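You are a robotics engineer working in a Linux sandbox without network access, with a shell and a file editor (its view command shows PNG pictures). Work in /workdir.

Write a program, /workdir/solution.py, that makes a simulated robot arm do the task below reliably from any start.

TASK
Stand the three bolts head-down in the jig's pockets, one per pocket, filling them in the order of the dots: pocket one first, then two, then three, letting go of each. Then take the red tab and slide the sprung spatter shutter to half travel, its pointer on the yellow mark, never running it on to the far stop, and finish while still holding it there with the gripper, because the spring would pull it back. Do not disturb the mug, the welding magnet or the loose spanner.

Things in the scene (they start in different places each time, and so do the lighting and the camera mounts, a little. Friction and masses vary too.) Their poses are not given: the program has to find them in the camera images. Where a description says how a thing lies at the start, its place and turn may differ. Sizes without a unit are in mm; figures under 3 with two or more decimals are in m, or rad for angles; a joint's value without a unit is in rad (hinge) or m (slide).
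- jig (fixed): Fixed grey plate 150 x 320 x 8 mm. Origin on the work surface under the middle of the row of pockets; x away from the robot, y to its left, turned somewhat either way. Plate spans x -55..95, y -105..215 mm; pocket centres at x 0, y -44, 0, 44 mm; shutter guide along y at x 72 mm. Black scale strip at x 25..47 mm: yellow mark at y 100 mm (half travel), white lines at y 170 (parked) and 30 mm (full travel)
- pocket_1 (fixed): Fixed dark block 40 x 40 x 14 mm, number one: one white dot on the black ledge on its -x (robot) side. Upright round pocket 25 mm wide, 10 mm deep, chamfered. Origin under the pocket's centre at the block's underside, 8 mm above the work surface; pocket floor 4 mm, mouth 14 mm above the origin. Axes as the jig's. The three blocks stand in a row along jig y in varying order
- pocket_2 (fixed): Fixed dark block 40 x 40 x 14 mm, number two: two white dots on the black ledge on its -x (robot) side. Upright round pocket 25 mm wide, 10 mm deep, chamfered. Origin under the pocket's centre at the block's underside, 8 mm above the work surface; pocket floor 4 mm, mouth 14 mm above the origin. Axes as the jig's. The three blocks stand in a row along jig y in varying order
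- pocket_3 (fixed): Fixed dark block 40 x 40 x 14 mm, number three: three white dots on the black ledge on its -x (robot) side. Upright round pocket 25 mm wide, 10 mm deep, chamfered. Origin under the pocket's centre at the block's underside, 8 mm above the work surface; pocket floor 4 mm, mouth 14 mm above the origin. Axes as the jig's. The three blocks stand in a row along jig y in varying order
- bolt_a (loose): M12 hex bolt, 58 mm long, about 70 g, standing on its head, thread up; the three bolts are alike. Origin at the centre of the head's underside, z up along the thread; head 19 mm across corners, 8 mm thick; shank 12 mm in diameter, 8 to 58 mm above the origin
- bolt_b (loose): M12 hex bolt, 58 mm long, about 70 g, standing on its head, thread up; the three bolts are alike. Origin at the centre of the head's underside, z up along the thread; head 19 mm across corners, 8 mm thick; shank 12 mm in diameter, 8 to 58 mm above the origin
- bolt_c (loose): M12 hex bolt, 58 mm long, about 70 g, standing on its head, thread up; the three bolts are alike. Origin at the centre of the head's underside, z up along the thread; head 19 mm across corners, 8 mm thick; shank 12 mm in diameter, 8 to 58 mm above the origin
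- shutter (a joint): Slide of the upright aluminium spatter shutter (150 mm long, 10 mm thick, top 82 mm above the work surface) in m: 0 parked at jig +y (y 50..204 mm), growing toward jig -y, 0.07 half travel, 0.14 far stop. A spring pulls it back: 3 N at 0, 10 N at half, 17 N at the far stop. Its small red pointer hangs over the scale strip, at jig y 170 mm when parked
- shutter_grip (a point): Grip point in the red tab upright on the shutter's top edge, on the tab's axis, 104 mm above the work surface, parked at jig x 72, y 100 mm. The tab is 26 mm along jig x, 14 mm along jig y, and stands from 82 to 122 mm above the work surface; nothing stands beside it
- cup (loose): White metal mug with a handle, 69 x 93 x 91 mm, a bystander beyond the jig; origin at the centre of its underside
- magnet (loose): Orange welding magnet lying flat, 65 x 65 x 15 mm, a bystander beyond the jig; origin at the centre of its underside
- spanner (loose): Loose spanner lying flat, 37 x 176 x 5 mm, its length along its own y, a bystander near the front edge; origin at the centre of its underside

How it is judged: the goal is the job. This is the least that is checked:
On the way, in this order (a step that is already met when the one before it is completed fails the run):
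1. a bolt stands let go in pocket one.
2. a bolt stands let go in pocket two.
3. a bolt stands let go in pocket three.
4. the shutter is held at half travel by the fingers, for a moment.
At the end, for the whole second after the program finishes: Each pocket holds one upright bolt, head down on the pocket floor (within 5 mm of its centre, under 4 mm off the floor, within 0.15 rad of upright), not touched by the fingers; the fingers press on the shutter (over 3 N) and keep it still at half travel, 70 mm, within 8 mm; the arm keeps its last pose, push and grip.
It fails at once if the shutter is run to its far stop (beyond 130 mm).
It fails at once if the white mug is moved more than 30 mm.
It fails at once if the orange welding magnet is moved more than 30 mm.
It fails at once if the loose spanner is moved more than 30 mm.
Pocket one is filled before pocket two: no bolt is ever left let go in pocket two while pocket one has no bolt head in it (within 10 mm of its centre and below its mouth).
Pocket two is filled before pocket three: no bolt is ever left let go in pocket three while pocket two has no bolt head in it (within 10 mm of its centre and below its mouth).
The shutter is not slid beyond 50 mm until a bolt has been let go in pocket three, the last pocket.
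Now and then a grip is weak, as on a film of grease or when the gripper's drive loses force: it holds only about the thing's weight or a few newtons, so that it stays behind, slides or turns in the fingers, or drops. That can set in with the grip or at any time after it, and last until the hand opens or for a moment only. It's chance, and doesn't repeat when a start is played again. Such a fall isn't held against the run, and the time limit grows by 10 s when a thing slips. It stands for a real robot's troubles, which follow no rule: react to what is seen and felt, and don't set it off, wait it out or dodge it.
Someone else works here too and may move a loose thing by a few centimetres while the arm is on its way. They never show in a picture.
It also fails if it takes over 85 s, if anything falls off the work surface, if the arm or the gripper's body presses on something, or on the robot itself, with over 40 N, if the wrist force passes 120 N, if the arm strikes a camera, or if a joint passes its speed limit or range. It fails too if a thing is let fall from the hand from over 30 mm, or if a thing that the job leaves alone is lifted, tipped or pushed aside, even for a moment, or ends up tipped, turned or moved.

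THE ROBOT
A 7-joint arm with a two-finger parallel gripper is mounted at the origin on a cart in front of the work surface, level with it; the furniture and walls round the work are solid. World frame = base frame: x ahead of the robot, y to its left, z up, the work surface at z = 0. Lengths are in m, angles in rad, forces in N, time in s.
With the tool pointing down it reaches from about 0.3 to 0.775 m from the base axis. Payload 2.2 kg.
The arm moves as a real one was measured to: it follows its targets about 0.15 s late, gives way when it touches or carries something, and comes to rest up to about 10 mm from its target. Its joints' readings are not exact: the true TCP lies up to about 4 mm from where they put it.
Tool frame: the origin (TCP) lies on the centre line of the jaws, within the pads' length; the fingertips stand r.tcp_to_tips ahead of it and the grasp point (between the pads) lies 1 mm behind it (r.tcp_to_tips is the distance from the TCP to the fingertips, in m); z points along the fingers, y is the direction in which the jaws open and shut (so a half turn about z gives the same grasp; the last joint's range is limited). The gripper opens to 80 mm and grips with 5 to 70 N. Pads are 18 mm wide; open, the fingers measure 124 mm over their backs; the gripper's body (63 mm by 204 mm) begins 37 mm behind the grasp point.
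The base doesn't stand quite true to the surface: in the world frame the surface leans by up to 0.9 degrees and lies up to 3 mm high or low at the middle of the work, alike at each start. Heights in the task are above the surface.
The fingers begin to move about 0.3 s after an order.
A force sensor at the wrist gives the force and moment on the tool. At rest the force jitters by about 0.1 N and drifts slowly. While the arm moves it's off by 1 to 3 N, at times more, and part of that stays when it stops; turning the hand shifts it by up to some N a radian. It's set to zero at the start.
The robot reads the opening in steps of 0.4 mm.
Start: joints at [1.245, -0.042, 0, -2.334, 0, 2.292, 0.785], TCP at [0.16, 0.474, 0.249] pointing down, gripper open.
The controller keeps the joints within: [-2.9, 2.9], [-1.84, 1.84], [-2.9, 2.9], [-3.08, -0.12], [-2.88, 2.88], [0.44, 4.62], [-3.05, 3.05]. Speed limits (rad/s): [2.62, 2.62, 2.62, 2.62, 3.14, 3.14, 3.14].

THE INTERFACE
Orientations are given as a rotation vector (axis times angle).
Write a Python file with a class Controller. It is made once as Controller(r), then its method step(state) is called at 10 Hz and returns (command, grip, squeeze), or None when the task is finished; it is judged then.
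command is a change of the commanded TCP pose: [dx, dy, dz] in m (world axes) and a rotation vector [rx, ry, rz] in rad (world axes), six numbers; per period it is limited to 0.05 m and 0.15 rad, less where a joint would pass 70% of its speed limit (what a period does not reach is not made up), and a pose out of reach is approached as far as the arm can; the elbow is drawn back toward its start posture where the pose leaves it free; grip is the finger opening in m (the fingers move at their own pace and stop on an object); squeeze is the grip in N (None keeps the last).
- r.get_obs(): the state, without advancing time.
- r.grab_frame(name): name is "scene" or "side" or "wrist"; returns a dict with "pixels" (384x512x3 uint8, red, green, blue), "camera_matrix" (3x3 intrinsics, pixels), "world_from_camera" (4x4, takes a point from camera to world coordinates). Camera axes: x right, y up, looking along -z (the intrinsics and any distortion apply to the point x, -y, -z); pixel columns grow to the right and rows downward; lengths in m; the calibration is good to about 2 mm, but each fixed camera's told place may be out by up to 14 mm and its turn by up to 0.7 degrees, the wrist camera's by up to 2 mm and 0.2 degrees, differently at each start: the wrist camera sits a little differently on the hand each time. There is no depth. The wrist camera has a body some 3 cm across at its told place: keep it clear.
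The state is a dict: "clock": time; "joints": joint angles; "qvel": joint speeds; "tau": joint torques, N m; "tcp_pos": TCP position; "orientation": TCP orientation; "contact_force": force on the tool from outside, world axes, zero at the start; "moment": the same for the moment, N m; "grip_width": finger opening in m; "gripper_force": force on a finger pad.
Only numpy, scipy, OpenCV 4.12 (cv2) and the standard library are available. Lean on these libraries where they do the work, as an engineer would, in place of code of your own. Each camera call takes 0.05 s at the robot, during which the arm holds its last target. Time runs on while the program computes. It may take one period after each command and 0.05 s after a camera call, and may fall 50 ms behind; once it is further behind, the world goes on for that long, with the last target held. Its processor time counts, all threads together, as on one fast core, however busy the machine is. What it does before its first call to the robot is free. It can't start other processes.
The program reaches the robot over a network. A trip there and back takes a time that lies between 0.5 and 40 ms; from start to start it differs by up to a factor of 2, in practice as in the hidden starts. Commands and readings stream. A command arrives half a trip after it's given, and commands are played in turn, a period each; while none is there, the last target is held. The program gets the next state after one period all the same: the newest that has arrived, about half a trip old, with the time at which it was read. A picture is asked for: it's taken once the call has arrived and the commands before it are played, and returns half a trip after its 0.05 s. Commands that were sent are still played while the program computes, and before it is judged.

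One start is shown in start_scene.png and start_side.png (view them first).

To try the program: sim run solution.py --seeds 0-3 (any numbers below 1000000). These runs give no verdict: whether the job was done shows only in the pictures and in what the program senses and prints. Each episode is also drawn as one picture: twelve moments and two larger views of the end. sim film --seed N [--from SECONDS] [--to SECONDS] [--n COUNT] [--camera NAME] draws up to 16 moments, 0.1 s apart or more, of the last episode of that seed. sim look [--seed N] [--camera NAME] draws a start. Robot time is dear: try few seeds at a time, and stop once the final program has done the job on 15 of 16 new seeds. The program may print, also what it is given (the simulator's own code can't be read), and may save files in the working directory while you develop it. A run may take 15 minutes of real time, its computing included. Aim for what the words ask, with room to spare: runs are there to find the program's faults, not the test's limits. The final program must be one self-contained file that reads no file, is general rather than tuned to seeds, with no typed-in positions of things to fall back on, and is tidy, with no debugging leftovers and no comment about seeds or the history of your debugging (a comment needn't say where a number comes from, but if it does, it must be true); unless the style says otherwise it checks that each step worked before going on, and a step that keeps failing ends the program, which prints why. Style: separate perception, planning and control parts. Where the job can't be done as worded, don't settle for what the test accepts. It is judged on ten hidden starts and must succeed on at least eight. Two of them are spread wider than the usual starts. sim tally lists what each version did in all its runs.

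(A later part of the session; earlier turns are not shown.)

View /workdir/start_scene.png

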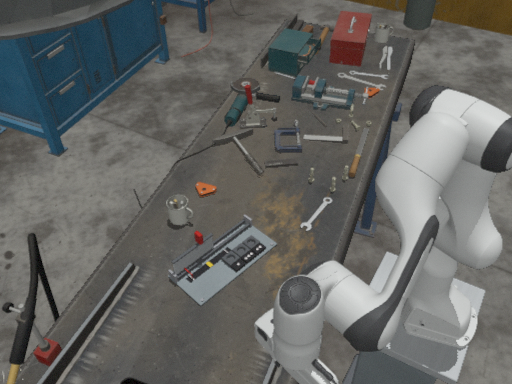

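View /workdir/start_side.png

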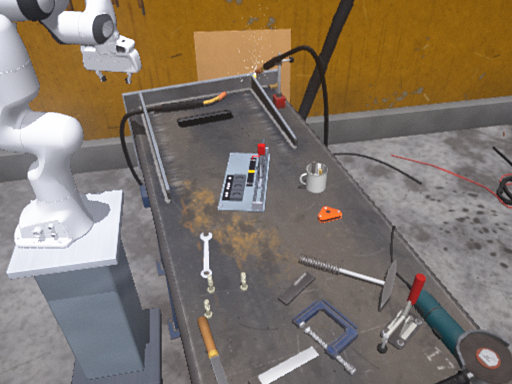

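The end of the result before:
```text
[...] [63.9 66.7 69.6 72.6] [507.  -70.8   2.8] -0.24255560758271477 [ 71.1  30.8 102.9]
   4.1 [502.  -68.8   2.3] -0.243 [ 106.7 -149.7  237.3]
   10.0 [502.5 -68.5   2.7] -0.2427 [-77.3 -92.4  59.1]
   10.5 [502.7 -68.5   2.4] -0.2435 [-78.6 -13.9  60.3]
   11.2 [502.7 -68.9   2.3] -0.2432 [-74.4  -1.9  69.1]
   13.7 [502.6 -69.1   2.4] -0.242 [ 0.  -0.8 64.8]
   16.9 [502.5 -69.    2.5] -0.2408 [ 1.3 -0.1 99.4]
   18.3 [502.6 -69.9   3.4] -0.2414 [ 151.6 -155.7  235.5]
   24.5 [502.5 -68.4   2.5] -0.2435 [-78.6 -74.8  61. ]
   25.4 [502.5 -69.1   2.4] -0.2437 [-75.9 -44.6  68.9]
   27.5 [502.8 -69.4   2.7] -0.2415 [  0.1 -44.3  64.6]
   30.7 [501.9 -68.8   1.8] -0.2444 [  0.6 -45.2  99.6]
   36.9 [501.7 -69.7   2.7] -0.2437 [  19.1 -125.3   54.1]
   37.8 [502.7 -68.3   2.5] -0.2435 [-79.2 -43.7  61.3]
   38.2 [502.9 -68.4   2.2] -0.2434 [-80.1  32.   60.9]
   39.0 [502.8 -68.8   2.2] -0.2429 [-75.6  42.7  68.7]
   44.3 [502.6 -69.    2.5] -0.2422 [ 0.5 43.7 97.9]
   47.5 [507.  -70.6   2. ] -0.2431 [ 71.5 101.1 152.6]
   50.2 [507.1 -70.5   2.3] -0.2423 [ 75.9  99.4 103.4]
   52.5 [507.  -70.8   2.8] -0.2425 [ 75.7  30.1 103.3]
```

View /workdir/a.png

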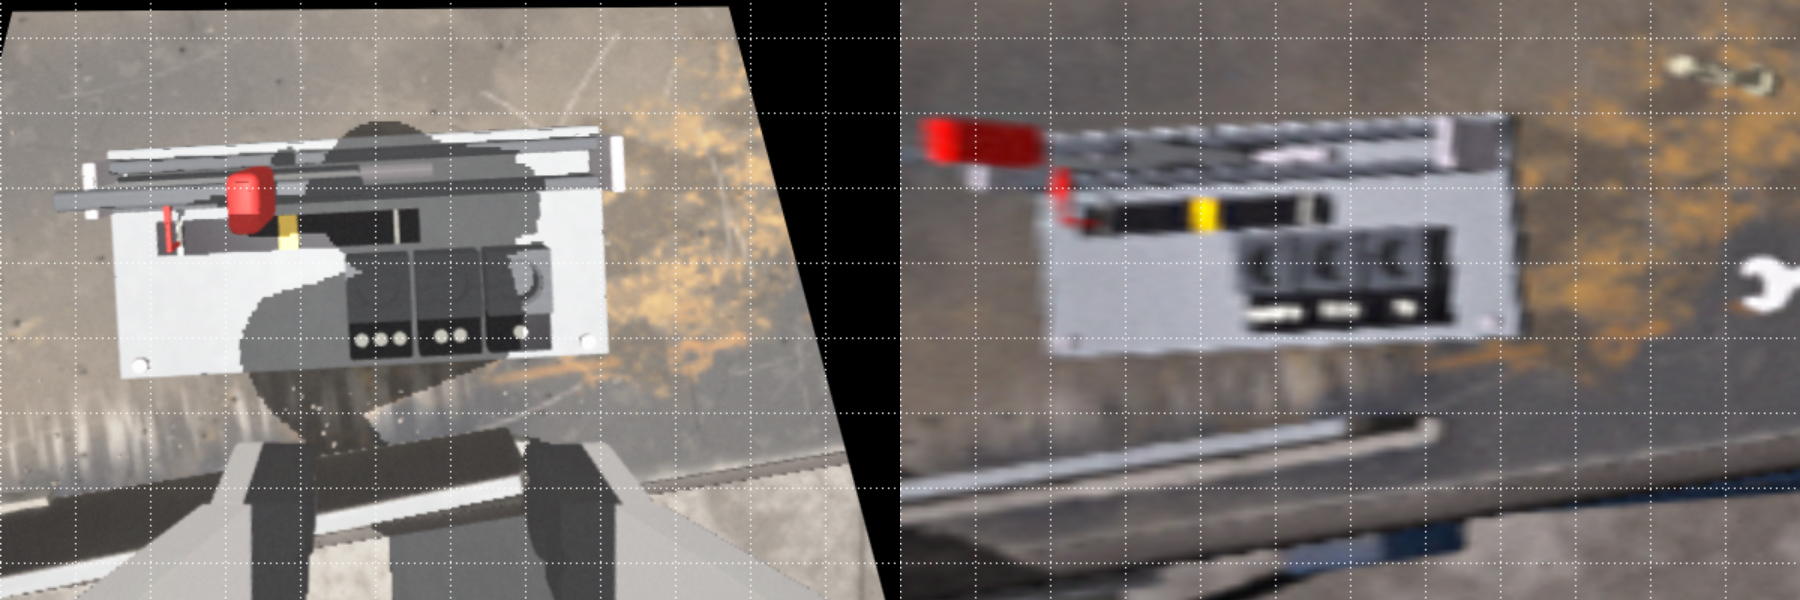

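```bash
cd /workdir; cp solution.py v1.py; python3 - <<'E'
s=open('solution.py').read()
def rep(a,b):
    global s
    assert s.count(a)==1,(s.count(a),a)
    s=s.replace(a,b)
def between(a,b,new):
    global s
    i=s.index(a); j=s.index(b,i) if b else len(s); s=s[:i]+new+s[j:]
rep('''YELLOW_MARK = np.array([0.036, 0.100, 0.0085])
POINTER_Z = 0.014
''','''SCALE_X, YELLOW_MARK_Y, POINTER_Z = 0.036, 0.100, 0.026
''')
between('def yellow_mask','def brass_mask','')
rep(' from all six dots and the yellow mark.',' from all six dots.')
rep('''    yellows = [blob.mean(axis=0) for blob in blobs(yellow_mask(view), 20)]
''','')
rep("if not 0.09 < flat_distance(first, last) < 0.116:","if last[1] < first[1] or not 0.09 < flat_distance(first, last) < 0.116:")
between("            if misses.min(axis=1).max() > 0.004:","    return None\n\n\ndef refine_jig",'''            if misses.min(axis=1).max() < 0.004:
                return fit_jig(view, jig, marks, pixels[misses.argmin(axis=1)], 0.01, 0.1)
''')
rep('''def fit_jig(view, guess, marks, pixels, yaw_weight):
    """The jig pose that projects its marks on to their pixels, drawn toward the guess."""''','''def fit_jig(view, guess, marks, pixels, height_sigma, yaw_sigma):
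    """The jig pose that projects its marks on to their pixels; the sigmas hold it to the guess."""''')
rep("np.r_[misses.ravel(), 30 * x[2], yaw_weight * x[3]]","np.r_[misses.ravel(), 0.4 * x[2] / height_sigma, 0.4 * x[3] / yaw_sigma]")
rep("[matched]], 30.0)","[matched]], 0.001, 0.003)")
rep("Correct the jig's pose from a close picture; None if too few dots show.","Correct the jig's pose from the dots in a close picture, if enough of them show.")
rep('''    if len(pixels) < 3:
        return None
''','''    if len(pixels) < 3:
        return jig
''')
rep('''    if matched.sum() < 3:
        return None
    return fit_jig(view, jig, marks[matched], pixels[misses.argmin(axis=1)[matched]], 0.001, 0.003)''','''    if matched.sum() < 3:
        return jig
    pixels = pixels[misses.argmin(axis=1)[matched]]
    return fit_jig(view, jig, marks[matched], pixels, 0.001, 0.003) or jig''')
rep("misses.min(axis=1) < 0.0055","misses.min(axis=1) < 0.0058")
rep('''def read_pointer''','''def find_seated_bolt(view, floor):
    """The bolt that stands on this pocket floor, or None."""
    bolt = fit_bolt(view, Bolt(floor, UP), [0.003, 0.003, 0.003, FIXED])
    return bolt if bolt.score > GOOD_MATCH and is_seated(bolt, floor) else None


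def is_seated(bolt, floor):
    return bolt.standing and flat_distance(bolt.base, floor) < 0.005 and bolt.base[2] < floor[2] + 0.004


def read_pointer''')
between('def read_pointer','# =====','''def read_pointer(view, jig):
    """The shutter's travel, from where its red pointer hangs over the scale; None if unseen."""
    pixels = np.argwhere(red_mask(view))[:, ::-1]
    x, y, _ = jig.to_local(view.at_height(pixels, jig.pos[2] + POINTER_Z)).T
    y = y[(np.abs(x - SCALE_X - 0.005) < 0.011) & (np.abs(y - YELLOW_MARK_Y) < 0.085)]
    return HALF_TRAVEL + YELLOW_MARK_Y - np.median(y) if len(y) >= 20 else None


''')
between('GRIP_HEIGHT = ','# The arm','''GRIP_HEIGHT = 0.039        # of the TCP above the underside of a standing bolt's head
CARRY_HEIGHT = 0.020       # of the head above the surface: a bolt that slips has not far to fall
LANE_HEIGHT = 0.029        # of the head above the jig's origin, to pass over the blocks
HOVER_HEIGHT = 0.097       # of the TCP: the fingertips clear the bolts, the body clears the tab
TURNING_HEIGHT = 0.17      # of the TCP, where the hand may tilt and turn freely
SURVEY_HEIGHT = 0.24
CAMERA_AHEAD = 0.066       # of the TCP, along the tool's x
FINGERTIP = (0.009, 0.008)    # half its width, and how far it stands ahead of the TCP
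PICK_OPENING, RELEASE_OPENING, TAB_OPENING = 0.040, 0.023, 0.045

''')
rep('''FLANGE_LENGTH, TCP_LENGTH = 0.107, 0.2112
''','''FLANGE_LENGTH, TCP_LENGTH = 0.107, 0.2112
TOOL_TURN = Rotation.from_rotvec(-np.pi / 4 * UP)
JOINT_LOW = np.array([-2.9, -1.84, -2.9, -3.08, -2.88, 0.44, -3.05])
JOINT_HIGH = np.array([2.9, 1.84, 2.9, -0.12, 2.88, 4.62, 3.05])
''')
rep('''        return self.rot.apply(world - self.pos, inverse=True)
''','''        return self.rot.apply(world - self.pos, inverse=True)

    def minus(self, other):
        """The shift and the rotation vector that lead from the other pose to this one."""
        return np.r_[self.pos - other.pos, (self.rot * other.rot.inv()).as_rotvec()]

    def plus(self, change):
        return Pose(self.pos + change[:3], Rotation.from_rotvec(change[3:]) * self.rot)

    def raised(self, height):
        return Pose(self.pos + height * UP, self.rot)

    def at_height(self, z):
        return self.raised(z - self.pos[2])
''')
rep('''        return self.base + self.axis * BOLT_LENGTH / 2
''','''        return self.base + self.axis * BOLT_LENGTH / 2

    def seen_from(self, pose):
        return Bolt(pose.to_local(self.base), pose.rot.apply(self.axis, inverse=True), self.score)
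''')
rep("return Bolt(hand.to_local(bolt.base), hand.rot.apply(bolt.axis, inverse=True), bolt.score)","return bolt.seen_from(hand)")
between('def pointing_down','def within_reach','''def arm_can_follow(joints, poses):
    """Whether the arm follows these poses smoothly, inside its limits and with its wrist high."""
    for start, end in zip(poses, poses[1:]):
        leg = end.minus(start)
        steps = int(max(np.linalg.norm(leg[:3]) / 0.03, np.linalg.norm(leg[3:]) / 0.12)) + 1
        for share in np.arange(1, steps + 1) / steps:
            last = joint_frames(joints)[-1]
            tcp = Pose(last[:3, 3] + TCP_LENGTH * last[:3, 2],
                       Rotation.from_matrix(last[:3, :3]) * TOOL_TURN)
            slopes = jacobian(joints, TCP_LENGTH)
            elbow = -0.2 * joints[2] * np.eye(7)[2]
            step = elbow + np.linalg.pinv(slopes) @ (start.plus(leg * share).minus(tcp) - slopes @ elbow)
            joints = joints + step
            if (np.abs(step).max() > 0.3 or joint_frames(joints)[5, 2, 3] < 0.1
                    or np.any(joints < JOINT_LOW + 0.06) or np.any(joints > JOINT_HIGH - 0.06)):
                return False
    return True


def pointing_down(yaw, tilt=0.0):
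    """The hand's orientation; a positive tilt swings the fingers toward the camera's side."""
    return Rotation.from_euler("ZYX", [yaw, -tilt, np.pi])


def hand_yaw(pose):
    """The hand's yaw, unwrapped to the range that the last joint covers."""
    middle = bearing(pose.pos) + np.pi / 4
    yaw = bearing(pose.rot.apply([0.0, 1.0, 0.0])) + np.pi / 2
    return middle + (yaw - middle + np.pi) % (2 * np.pi) - np.pi


def swing(start, end):
    """Waypoints to a pose that turn the hand the way round that the last joint allows."""
    yaws = hand_yaw(start), hand_yaw(end)
    if abs(yaws[1] - yaws[0]) < 2.0:
        return [end]
    return [Pose(start.pos + (end.pos - start.pos) * share,
                 pointing_down(np.interp(share, (0, 1), yaws))) for share in (1 / 3, 2 / 3)] + [end]


def holding(held, point, rot):
    """The hand's pose that puts the head of the held bolt at a point."""
    return Pose(point - rot.apply(held.base), rot)


''')
rep('''    return jig.pos[2] + PLATE_TOP if jig.on_plate(point) else 0.0
''','''    return jig.pos[2] + (PLATE_TOP if jig.on_plate(point) else 0.0)


def level_spot(jig, point):
    """The nearest place where the whole of a bolt's head is supported."""
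    rim = 0.0085 * np.array([heading(jig.yaw + a) for a in np.arange(8) * np.pi / 4])
    for distance in np.arange(0, 0.03, 0.004):
        for a in (2, 6, 4, 0):
            spot = point + distance * unit(rim[a])
            heights = [floor_height(jig, spot + offset) for offset in rim]
            if np.ptp(heights) < 0.001:
                return np.r_[spot[:2], floor_height(jig, spot)]
    return np.r_[point[:2], floor_height(jig, point)]
''')
rep('''    def on_plate(self, point, margin=0.0):
        xy = self.to_local(point)[:2]
        return bool(np.all(xy > PLATE_LOW - margin) and np.all(xy < PLATE_HIGH + margin))''','''    def on_plate(self, point):
        xy = self.to_local(point)[:2]
        return bool(np.all(xy > PLATE_LOW) and np.all(xy < PLATE_HIGH))''')
rep('''def carry_route(start, goal, jig, bolts):
    """The corners of a short way over the surface round the jig and the bolts, and its cost."""''','''def righting_plan(bolt, jig, others, spots, hand, joints):
    """A slanted grasp of a lying bolt, and a spot and hand yaw at which to stand it on its head.

    The hand takes the bolt leaning over the thread and sets it down a quarter turn later,
    leaning the other way. Returns None if no such pair of poses is clear and in reach.
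    """
    obstacles = obstacle_points(jig, others)
    options = []
    for side, lean in ((-1, 25), (-1, 35), (-1, 18), (1, 42), (1, 35)):
        tilt = side * np.radians(lean)
        rot = pointing_down(bearing(-side * bolt.axis), tilt)
        tip_drop = FINGERTIP[0] * abs(np.sin(tilt)) + FINGERTIP[1] * np.cos(tilt)
        grasp = Pose(bolt.base + 0.043 * bolt.axis, rot)
        grasp = grasp.raised(tip_drop + 0.002 - SHANK_RADIUS)
        if hand_clearance(grasp.raised(0.004), RELEASE_OPENING + 0.007, obstacles) < 0.003:
            continue
        held = bolt.seen_from(grasp)
        for rank, spot in enumerate(spots):
            for turn in np.radians([0, 30, -30, 180, 150, 210]):
                yaw = bearing(spot) + turn
                stand = standing_pose(held, spot, yaw)
                if hand_clearance(stand, PICK_OPENING, obstacles) > 0.012:
                    turning = abs(hand_yaw(grasp) - hand_yaw(hand)) + abs(yaw - hand_yaw(grasp))
                    cost = turning + abs(yaw - jig.yaw) + 4 * abs(np.sin(turn)) + 0.5 * rank
                    options.append((cost, grasp, stand, spot, yaw))
    for _, grasp, stand, spot, yaw in sorted(options, key=lambda option: option[0])[:60]:
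        first, second, third = (pose.at_height(TURNING_HEIGHT) for pose in (hand, grasp, stand))
        path = [hand, first, *swing(first, second), grasp, second, *swing(second, third), stand]
        if arm_can_follow(joints, path):
            return grasp, spot, yaw
    return None


def standing_pose(held, spot, yaw):
    """The hand's pose that stands the held bolt upright on a spot."""
    return holding(held, spot, pointing_down(yaw, np.arctan2(held.axis[0], -held.axis[2])))


def surface_route(start, goal, jig, bolts):
    """The corners of a short way over the surface round the jig and the bolts, and its cost."""''')
between('def lane_stop','# =====','''def carry_route(start, number, jig, bolts):
    """Waypoints for a bolt's head from its place to the ledge before a pocket, and their cost.

    The bolt goes low over the surface to the end of the plate, then along above the ledges.
    """
    def lane(y, z=LANE_HEIGHT):
        return jig.to_world([DOT_X, y, z])

    stop = lane(jig.pocket_y(number))
    if flat_distance(start, stop) < 0.12 and jig.on_plate(start):
        x, y, _ = jig.to_local(start)
        # From behind the pockets the way leads over the bolts that stand in them.
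        height = LANE_HEIGHT if x < 0.01 else POCKET_FLOOR + BOLT_LENGTH + 0.01
        return [jig.to_world([x, y, height]), lane(y, height), stop], 0.0
    entry = lane(PLATE_LOW[1] - 0.02, CARRY_HEIGHT)
    corners, cost = surface_route(start, entry, jig, bolts)
    return [start + CARRY_HEIGHT * UP, *(corners + entry[2] * UP), lane(-0.085), stop], cost


''')
# control
between('''    @staticmethod
    def difference''','    def look','')
import re
rep("self.difference(pose, here)","pose.minus(here)")
rep("self.difference(goal, self.goal) + correction","goal.minus(self.goal) + 0.5 * correction")
rep("self.difference(self.shifted(goal, self.trim + lead), self.sent)","goal.plus(self.trim + lead).minus(self.sent)")
rep("self.shifted(self.sent, command)","self.sent.plus(command)")
rep("self.difference(b, a)","b.minus(a)")
rep("self.shifted(poses[leg], legs[leg] * (time - begin) / (ends[leg] - begin))","poses[leg].plus(legs[leg] * (time - begin) / (ends[leg] - begin))")
rep("self.difference(self.goal, self.pose)","self.goal.minus(self.pose)")
rep("0.22 / (1 + pace ** 2) * self.trimming * error","0.22 / (1 + pace ** 2) * self.trimmed @ error")
rep("self.trimming = np.ones(6)    # which of x, y, z and the turns are being trimmed","self.trimmed = ALL_DIRECTIONS  # projects the error on to the directions being trimmed")
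rep("ARM_LAG = 0.145\n","ARM_LAG = 0.145\nALL_DIRECTIONS, ALL_BUT_HEIGHT = np.eye(6), np.diag([1.0, 1.0, 0.0, 1.0, 1.0, 1.0])\n")
rep("[0.5, 1.1, 0.5, 0.38, 0.42, 0.8, 0.3]","[0.42, 1.1, 0.42, 0.36, 0.33, 0.78, 0.24]")
rep("speed=0.35, watch=None","speed=0.35, turn_rate=1.25, watch=None")
rep('''        ends = np.cumsum([max(np.linalg.norm(leg[:3]) / speed, np.linalg.norm(leg[3:]) / 1.25, 1e-6)
                          for leg in legs])''','''        ends = np.cumsum([max(np.linalg.norm(leg[:3]) / speed,
                              np.linalg.norm(leg[3:]) / turn_rate, 1e-6) for leg in legs])''')
rep('''    def settle(''','''    def halt(self):
        """Stop short: draw the target back to where the TCP is about to be."""
        coast = jacobian(self.state["joints"], TCP_LENGTH)[:3] @ self.state["qvel"] * 0.12
        yield self.tick(Pose(self.pose.pos + coast, self.goal.rot))
        yield from self.wait(0.2)

    def settle(''')
between('    def lower_until_touch','    def grip','''    def lower_until_touch(self, pose, speed=0.025):
        """Lower to the pose, stopping at the first contact and taking the load off again."""
        resting = self.force[2]

        def touching():
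            return self.force[2] - resting > 3.5

        self.trimmed = ALL_BUT_HEIGHT
        if (yield from self.move(pose, speed=speed, watch=touching)):
            for _ in range(2):
                if not touching():
                    yield self.tick()
        self.trimmed = ALL_DIRECTIONS
        yield self.tick(self.goal.at_height(max(self.goal.pos[2], self.pose.pos[2] - 0.001)))

''')
rep('''        return self.state["grip_width"]
''','''        return self.state["grip_width"]

    def is_gripping(self, thickness):
        """Whether the fingers press firmly on something of this thickness."""
        return abs(self.width - thickness) < 0.003 and self.state["gripper_force"] > self.squeeze / 2
''')
rep("self.opening, self.squeeze = PICK_OPENING, 40.0","self.opening, self.squeeze = PICK_OPENING, 45.0")
rep('''
REACH =''','''THREAD_GRIP = 0.0105    # the opening read while the pads press on the thread

REACH =''')
between('def raised(pose','class Task','')
between('class Task:','class Controller','''class Task:
    """The job's steps, as generators of commands."""

    def __init__(self, arm):
        self.arm = arm
        self.jig = None
        self.loose = []       # bolts seen outside the pockets
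        self.seated = {}      # pocket number -> the bolt seen in it
        self.prospects = []   # places where a loose bolt may be
        self.spots = []       # places on the surface where a bolt has been seen to stand
        self.held = None      # the carried bolt, in the hand's frame

    def say(self, text):
        print(f"{self.arm.state['clock']:5.1f} s  {text}")

    def run(self):
        try:
            yield from self.insist("finding the jig", 3, self.locate_jig)
            for _ in range(5):
                empty = [number for number in (1, 2, 3) if number not in self.seated]
                if empty:
                    yield from self.insist(f"filling pocket {empty[0]}", 5, self.fill_pocket, empty[0])
            if len(self.seated) < 3:
                raise GiveUp("the bolts do not stay in their pockets")
            yield from self.insist("sliding the shutter", 4, self.slide_shutter)
        except GiveUp as reason:
            self.say(f"giving up: {reason}")

    def insist(self, name, tries, step, *args):
        for _ in range(tries):
            try:
                yield from step(*args)
                self.say(f"{name}: done")
                return
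            except StepFailed as failure:
                self.say(f"{name}: {failure}")
        raise GiveUp(f"{name} failed {tries} times")

    def travel(self, pose):
        """Go to a pose at or above hover height, rising clear of the bolts first."""
        if self.arm.goal.pos[2] < HOVER_HEIGHT - 0.01:
            yield from self.arm.move(self.arm.goal.at_height(HOVER_HEIGHT), speed=0.15)
        yield from self.arm.move(*swing(self.arm.goal, pose))

    # ---- looking ----

    def fixed_views(self):
        return [self.arm.look("scene"), self.arm.look("side")]

    def locate_jig(self):
        views = self.fixed_views()
        self.prospects = self.prospects or spot_bolts(views)[:3]
        for tab in spot_tabs(views)[:3]:
            for offset in (0.06, 0.12):    # the dots lie toward the robot and to the right of the tab
                yield from self.travel(viewpoint(tab - offset, SURVEY_HEIGHT, 0.0))
                yield from self.arm.wait(0.3)
                self.jig = find_jig(self.arm.look())
                if self.jig:
                    return
        raise StepFailed("no row of dots near any red tab")

    def observe(self):
        """Take a wrist picture, bring the lists of bolts up to date and return the loose ones seen."""
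        view = self.arm.look()
        found = []
        for bolt in find_bolts(view, lambda point: floor_height(self.jig, point)):
            number = min((1, 2, 3), key=lambda n: flat_distance(bolt.base, self.jig.pocket_floor(n)))
            floor = self.jig.pocket_floor(number)
            if is_seated(bolt, floor):
                self.seated.setdefault(number, bolt)
            elif number not in self.seated or flat_distance(bolt.base, floor) > 0.018:
                found.append(bolt)

        def superseded(bolt):
            col, row = view.project(bolt.middle)
            in_plain_view = 30 < col < view.pixels.shape[1] - 30 and 30 < row < 250
            return in_plain_view or any(flat_distance(bolt.middle, new.middle) < 0.04 for new in found)

        self.loose = found + [bolt for bolt in self.loose if not superseded(bolt)]
        return found

    def survey(self, place):
        yield from self.travel(viewpoint(place, SURVEY_HEIGHT, self.jig.yaw))
        yield from self.arm.wait(0.2)
        self.observe()

    def take_stock(self):
        """Look over the prospects until every bolt is accounted for."""
        if len(self.prospects) > 1:
            yield from self.survey(np.mean(self.prospects, axis=0))
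        for place in self.prospects:
            known = self.loose + list(self.seated.values())
            if len(known) < 3 and all(flat_distance(place, bolt.middle) > 0.02 for bolt in known):
                yield from self.survey(place)
        self.prospects = []

    def search(self):
        """Look for lost bolts: first where the fixed cameras suggest, then all round the jig."""
        around = [self.jig.to_world([x, y, 0.0]) for x, y in ((0, -0.2), (0, -0.4), (0, 0.05), (0, 0.3))]
        places = [place for place in spot_bolts(self.fixed_views())
                  if all(flat_distance(place, bolt.middle) > 0.04 for bolt in self.seated.values())]
        for place in places[:2] + around:
            yield from self.survey(place)
            if self.loose or len(self.seated) == 3:
                return
        raise GiveUp("a bolt is nowhere to be seen")

    def others(self, bolt):
        return [other for other in self.loose if other is not bolt] + list(self.seated.values())

    def hover_over(self, bolt):
        """Hover over a bolt until it is seen where it was expected, and return it as seen."""
        for _ in range(4):
            grasp = standing_grasp(Bolt(bolt.middle, UP), self.jig, self.others(bolt))
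            yield from self.travel(grasp.at_height(floor_height(self.jig, bolt.middle) + HOVER_HEIGHT))
            yield from self.arm.settle(0.004, 0.6)
            before = bolt
            bolt = min(self.observe(), key=lambda new: flat_distance(new.middle, before.middle),
                       default=None)
            if bolt is None or flat_distance(before.middle, bolt.middle) > 0.08:
                self.loose = self.others_loose(before)
                self.prospects = [before.middle]
                raise StepFailed("the bolt is no longer where it was seen")
            self.loose = self.others_loose(before)
            if flat_distance(before.middle, bolt.middle) < 0.008:
                return bolt
        raise StepFailed("the bolt does not stay put")

    def others_loose(self, bolt):
        return [other for other in self.loose if other is not bolt]

    # ---- bolts ----

    def fill_pocket(self, number):
        yield from self.take_stock()
        if number not in self.seated and not self.loose:
            yield from self.search()
        if number in self.seated:
            return
        bolt = min(self.loose, key=lambda bolt: (
            not bolt.standing, carry_route(bolt.base, number, self.jig, self.others(bolt))[1]))
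        bolt = yield from self.hover_over(bolt)
        if not bolt.standing:
            self.say("standing a fallen bolt up")
            bolt = yield from self.stand_up(bolt)
            bolt = yield from self.hover_over(bolt)
            if not bolt.standing:
                raise StepFailed("the bolt fell over again")
        yield from self.pick(bolt)
        try:
            yield from self.carry(number)
            yield from self.insert(number)
        except StepFailed as failure:
            self.say(f"putting the bolt down: {failure}")
            yield from self.put_down(number)
        yield from self.check_pockets(number)

    def pick(self, bolt):
        arm = self.arm
        grasp = standing_grasp(bolt, self.jig, self.others(bolt))
        if abs(arm.width - PICK_OPENING) > 0.003:
            yield from arm.grip(PICK_OPENING)
        yield from arm.move(grasp.raised(0.035), grasp, speed=0.1)
        yield from arm.settle(0.0015, 0.8)
        view = arm.look()
        seen = fit_bolt(view, bolt, [0.003, 0.003, 0.003, FIXED])
        if seen.score < GOOD_MATCH or flat_distance(seen.base, view.hand.pos) > 0.006:
            raise StepFailed("the bolt is not between the fingers")
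        yield from arm.grip(0.0)
        view = arm.look()
        self.held = find_held_bolt(view, seen.seen_from(view.hand))
        if not arm.is_gripping(THREAD_GRIP) or self.held.score < GOOD_MATCH:
            yield from arm.grip(PICK_OPENING)
            raise StepFailed("no firm grip on the thread")
        self.loose = self.others_loose(bolt)
        if not self.jig.on_plate(bolt.base):
            self.spots.append(seen.base)

    def still_held(self, view=None):
        """Whether the grip feels firm and, in a picture if given, the bolt has not moved in it."""
        if not self.arm.is_gripping(THREAD_GRIP):
            return False
        if view is None:
            return True
        now = find_held_bolt(view, self.held)
        return now.score > 0.3 and np.linalg.norm(now.middle - self.held.middle) < 0.004

    def carry(self, number):
        arm, rot = self.arm, pointing_down(self.jig.yaw)
        route, _ = carry_route(arm.goal.to_world(self.held.base), number, self.jig, self.others(None))
        ticks = itertools.count(1)

        def slipping():
            return not self.still_held(arm.look() if next(ticks) % 3 == 0 else None)

        yield from arm.move(holding(self.held, route[0], arm.goal.rot), speed=0.08)
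        yield from arm.wait(0.1)
        if not self.still_held(arm.look()):
            raise StepFailed("it did not come up with the hand")
        poses = [holding(self.held, point, rot) for point in route[1:]]
        if not (yield from arm.move(*poses, speed=0.22, watch=slipping)):
            yield from arm.halt()
            raise StepFailed("the grip gave way")

    def insert(self, number):
        arm = self.arm
        yield from arm.settle(0.003, 0.4)
        view = arm.look()
        if not self.still_held(view):
            raise StepFailed("the grip gave way")
        self.held = find_held_bolt(view, self.held)
        self.jig = refine_jig(view, self.jig)
        floor = self.jig.pocket_floor(number)
        seat = holding(self.held, floor, pointing_down(self.jig.yaw))
        yield from arm.move(seat.raised(LANE_HEIGHT - POCKET_FLOOR), speed=0.09)
        yield from arm.move(seat.raised(POCKET_MOUTH - POCKET_FLOOR + 0.003), speed=0.02)
        yield from arm.settle(0.001, 1.0)
        if not self.still_held(arm.look()):
            raise StepFailed("the grip gave way over the pocket")
        for _ in range(2):
            yield from arm.lower_until_touch(seat.raised(-0.004))
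            if arm.pose.pos[2] < seat.pos[2] + 0.004:
                yield from arm.grip(RELEASE_OPENING)
                return
            self.say("the head caught on the pocket's rim")
            yield from arm.move(seat.raised(LANE_HEIGHT - POCKET_FLOOR), speed=0.05)
            yield from arm.settle(0.001, 0.8)
            view = arm.look()
            self.held, self.jig = find_held_bolt(view, self.held), refine_jig(view, self.jig)
            seat = holding(self.held, self.jig.pocket_floor(number), seat.rot)
            yield from arm.move(seat.raised(LANE_HEIGHT - POCKET_FLOOR))
            yield from arm.settle(0.001, 0.8)
        raise StepFailed("it does not go into the pocket")

    def put_down(self, number):
        """Stand the bolt on the nearest level place and let go, so that it can be gripped anew."""
        arm, pocket = self.arm, self.jig.pocket_floor(number)
        head = arm.goal.to_world(self.held.base)
        spot = pocket if flat_distance(head, pocket) < 0.01 else level_spot(self.jig, head)
        rest = holding(self.held, spot, arm.goal.rot)
        if flat_distance(head, spot) > 0.001:
            yield from arm.move(rest.at_height(arm.goal.pos[2]), speed=0.05)
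        yield from arm.lower_until_touch(rest.raised(-0.004), speed=0.04)
        yield from arm.grip(RELEASE_OPENING)

    def check_pockets(self, number):
        """Rise from the bolt just let go and see that it, and those before it, are seated."""
        arm = self.arm
        head = arm.goal.to_world(self.held.base)
        yield from arm.move(arm.goal.raised(0.052), speed=0.13)
        arm.opening = PICK_OPENING
        if flat_distance(head, self.jig.pocket_floor(number)) < 0.01:
            view = arm.look()
            for n in range(1, number + 1):
                self.seated[n] = find_seated_bolt(view, self.jig.pocket_floor(n))
                if not self.seated[n]:
                    del self.seated[n]
                    self.prospects = [self.jig.pocket_floor(n)]
        if number not in self.seated:
            self.prospects = [head]
            self.observe()
            raise StepFailed("no bolt stands in the pocket yet")
        if len(self.loose) > 1 and not self.prospects:    # someone may have moved them meanwhile
            self.prospects = [bolt.middle for bolt in self.loose]

    def stand_up(self, bolt):
        """Take a lying bolt, stand it on its head on a free spot and return it as it should be."""
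        arm = self.arm
        spots = self.spots + [np.r_[bolt.middle[:2], self.jig.pos[2]]] * (not self.jig.on_plate(bolt.middle))
        plan = righting_plan(bolt, self.jig, self.others(bolt), spots, arm.goal, arm.state["joints"])
        if plan is None:
            raise StepFailed("there is no room to take the fallen bolt")
        grasp, spot, yaw = plan
        arm.opening = RELEASE_OPENING + 0.007
        start, above = arm.goal.at_height(TURNING_HEIGHT), grasp.at_height(TURNING_HEIGHT)
        yield from arm.move(start, *swing(start, above), turn_rate=1.0)
        yield from arm.move(grasp.raised(0.025), speed=0.2)
        yield from arm.settle(0.002, 0.8)
        bolt_now = fit_bolt(arm.look(), bolt, [0.002, 0.002, 0.002, 0.03])
        yield from arm.lower_until_touch(grasp.raised(-0.001), speed=0.035)
        yield from arm.grip(0.0)
        view = arm.look()
        self.held = find_held_bolt(view, bolt_now.seen_from(view.hand))
        self.loose, self.prospects = self.others_loose(bolt), [bolt.middle]
        lifted = arm.is_gripping(THREAD_GRIP)
        if lifted:
            yield from arm.move(grasp.raised(0.025), speed=0.08)
            lifted = self.still_held(arm.look())
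        if lifted:
            stand = standing_pose(self.held, spot, yaw)
            yield from arm.move(above, *swing(above, stand.at_height(TURNING_HEIGHT)), turn_rate=1.0)
            yield from arm.move(stand.raised(0.02), speed=0.2)
            yield from arm.settle(0.002, 0.8)
            self.prospects = [spot]
        yield from arm.lower_until_touch((stand if lifted else grasp).raised(-0.008 * lifted))
        yield from arm.grip(PICK_OPENING)
        clear = Pose(arm.goal.to_world([0.0, 0.0, -0.03]), arm.goal.rot)
        yield from arm.move(clear, clear.at_height(TURNING_HEIGHT), speed=0.18)
        upright = Pose(np.r_[self.prospects[0][:2], TURNING_HEIGHT], pointing_down(self.jig.yaw))
        yield from arm.move(*swing(arm.goal, upright), turn_rate=1.0)
        if not lifted:
            raise StepFailed("no firm grip on the fallen bolt")
        self.prospects = []
        return Bolt(spot, UP)

    # ---- shutter ----

    def slide_shutter(self):
        """Grip the tab across its flats, so that a pad pushes it, with the camera over the scale."""
        arm = self.arm
        arm.opening = TAB_OPENING
        rot = pointing_down(self.jig.yaw + np.pi)
        over = Pose(self.jig.to_world(TAB + 0.05 * UP), rot)
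        start = arm.goal.at_height(over.pos[2])
        yield from arm.move(start, *swing(start, over), turn_rate=1.45)
        yield from arm.settle(0.003, 0.6)
        self.jig = refine_jig(arm.look(), self.jig)
        parked = Pose(self.jig.to_world(TAB), rot)
        yield from arm.move(parked, speed=0.1)
        yield from arm.settle(0.0015, 0.8)
        along = self.jig.rot.apply([0.0, -1.0, 0.0, ])
        arm.trimmed = np.outer(np.r_[along, 0, 0, 0], np.r_[along, 0, 0, 0])    # the guide does the rest
        yield from arm.grip(0.0)
        try:
            yield from self.hold_at_half(parked, along)
        except StepFailed:
            yield from arm.move(parked, speed=0.07)
            yield from arm.settle(0.003, 0.6)
            yield from arm.grip(TAB_OPENING)
            raise
        finally:
            arm.trimmed = ALL_DIRECTIONS

    def hold_at_half(self, parked, along):
        arm, push = self.arm, HALF_TRAVEL

        def loose():
            return not arm.is_gripping(TAB_THICKNESS)

        for _ in range(4):
            goal = Pose(parked.pos + push * along, parked.rot)
            if loose() or not (yield from arm.move(goal, speed=0.06, watch=loose)):
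                raise StepFailed("no firm grip on the tab")
            yield from arm.wait(0.9)
            view = arm.look()
            self.jig = refine_jig(view, self.jig)
            travel = read_pointer(view, self.jig)
            if travel is None or abs(travel - HALF_TRAVEL) > 0.015:
                raise StepFailed("the pointer is not near the yellow mark")
            if abs(travel - HALF_TRAVEL) < 0.002:
                break
            push = (view.hand.pos - parked.pos) @ along + HALF_TRAVEL - travel
        arm.trimmed = np.zeros((6, 6))
        yield from arm.wait(0.6)
        travel = read_pointer(arm.look(), self.jig)
        if loose() or travel is None or abs(travel - HALF_TRAVEL) > 0.004:
            raise StepFailed("the shutter did not stay on the yellow mark")
        self.say(f"shutter held at {1000 * travel:.1f} mm")


''')
open('solution.py','w').write(s)
h=open('ident.py').read()
E
cat solution.py hook.txt > dev.py; time sim run dev.py --seeds 4-7
```

```text
seed 4: ran (49.9 s)
  peaks (forces smoothed over 0.04 s; joint_speed as a share of its limit): {'wrist_N': 11.42, 'joint_speed': 0.43}
  printed:
      2.5 s  finding the jig: done
     15.3 s  filling pocket 1: done
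     28.1 s  filling pocket 2: done
     40.4 s  filling pocket 3: done
     48.6 s  shutter held at 71.0 mm
     48.6 s  sliding the shutter: done
    d/r_1799222437410012330.pkl
seed 5: ran (50.05 s, 0.11 s of it while the program computed)
  peaks (forces smoothed over 0.04 s; joint_speed as a share of its limit): {'wrist_N': 11.17, 'joint_speed': 0.41}
  printed:
      2.5 s  finding the jig: done
     15.1 s  filling pocket 1: done
     28.3 s  filling pocket 2: done
     40.5 s  filling pocket 3: done
     48.7 s  shutter held at 70.8 mm
     48.7 s  sliding the shutter: done
    d/r_1799222434330290887.pkl
seed 6: ran (67.71 s)
  peaks (forces smoothed over 0.04 s; joint_speed as a share of its limit): {'wrist_N': 10.85, 'joint_speed': 0.44}
  printed:
      2.5 s  finding the jig: done
      8.4 s  putting the bolt down: it did not come up with the hand
     11.3 s  filling pocket 1: no bolt stands in the pocket yet
     22.7 s  filling pocket 1: done
     36.8 s  filling pocket 2: done
     41.9 s  filling pocket 3: no firm grip on the thread
     46.0 s  filling pocket 3: no firm grip on the thread
     58.2 s  filling pocket 3: done
     66.4 s  shutter held at 70.7 mm
     66.4 s  sliding the shutter: done
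    d/r_1799222451717791713.pkl
seed 7: ran (49.8 s)
  peaks (forces smoothed over 0.04 s; joint_speed as a share of its limit): {'wrist_N': 11.08, 'joint_speed': 0.44}
  printed:
      3.3 s  finding the jig: done
     15.8 s  filling pocket 1: done
     28.2 s  filling pocket 2: done
     40.3 s  filling pocket 3: done
     48.5 s  shutter held at 71.3 mm
     48.5 s  sliding the shutter: done
    d/r_1799222437959245193.pkl
seed 4 drawn, picture: /workdir/pics/film_16_4.png
seed 5 drawn, picture: /workdir/pics/film_16_5.png
seed 6 drawn, picture: /workdir/pics/film_16_6.png
seed 7 drawn, picture: /workdir/pics/film_16_7.png
4 run

real	1m8.989s
user	0m0.026s
sys	0m0.012s
```

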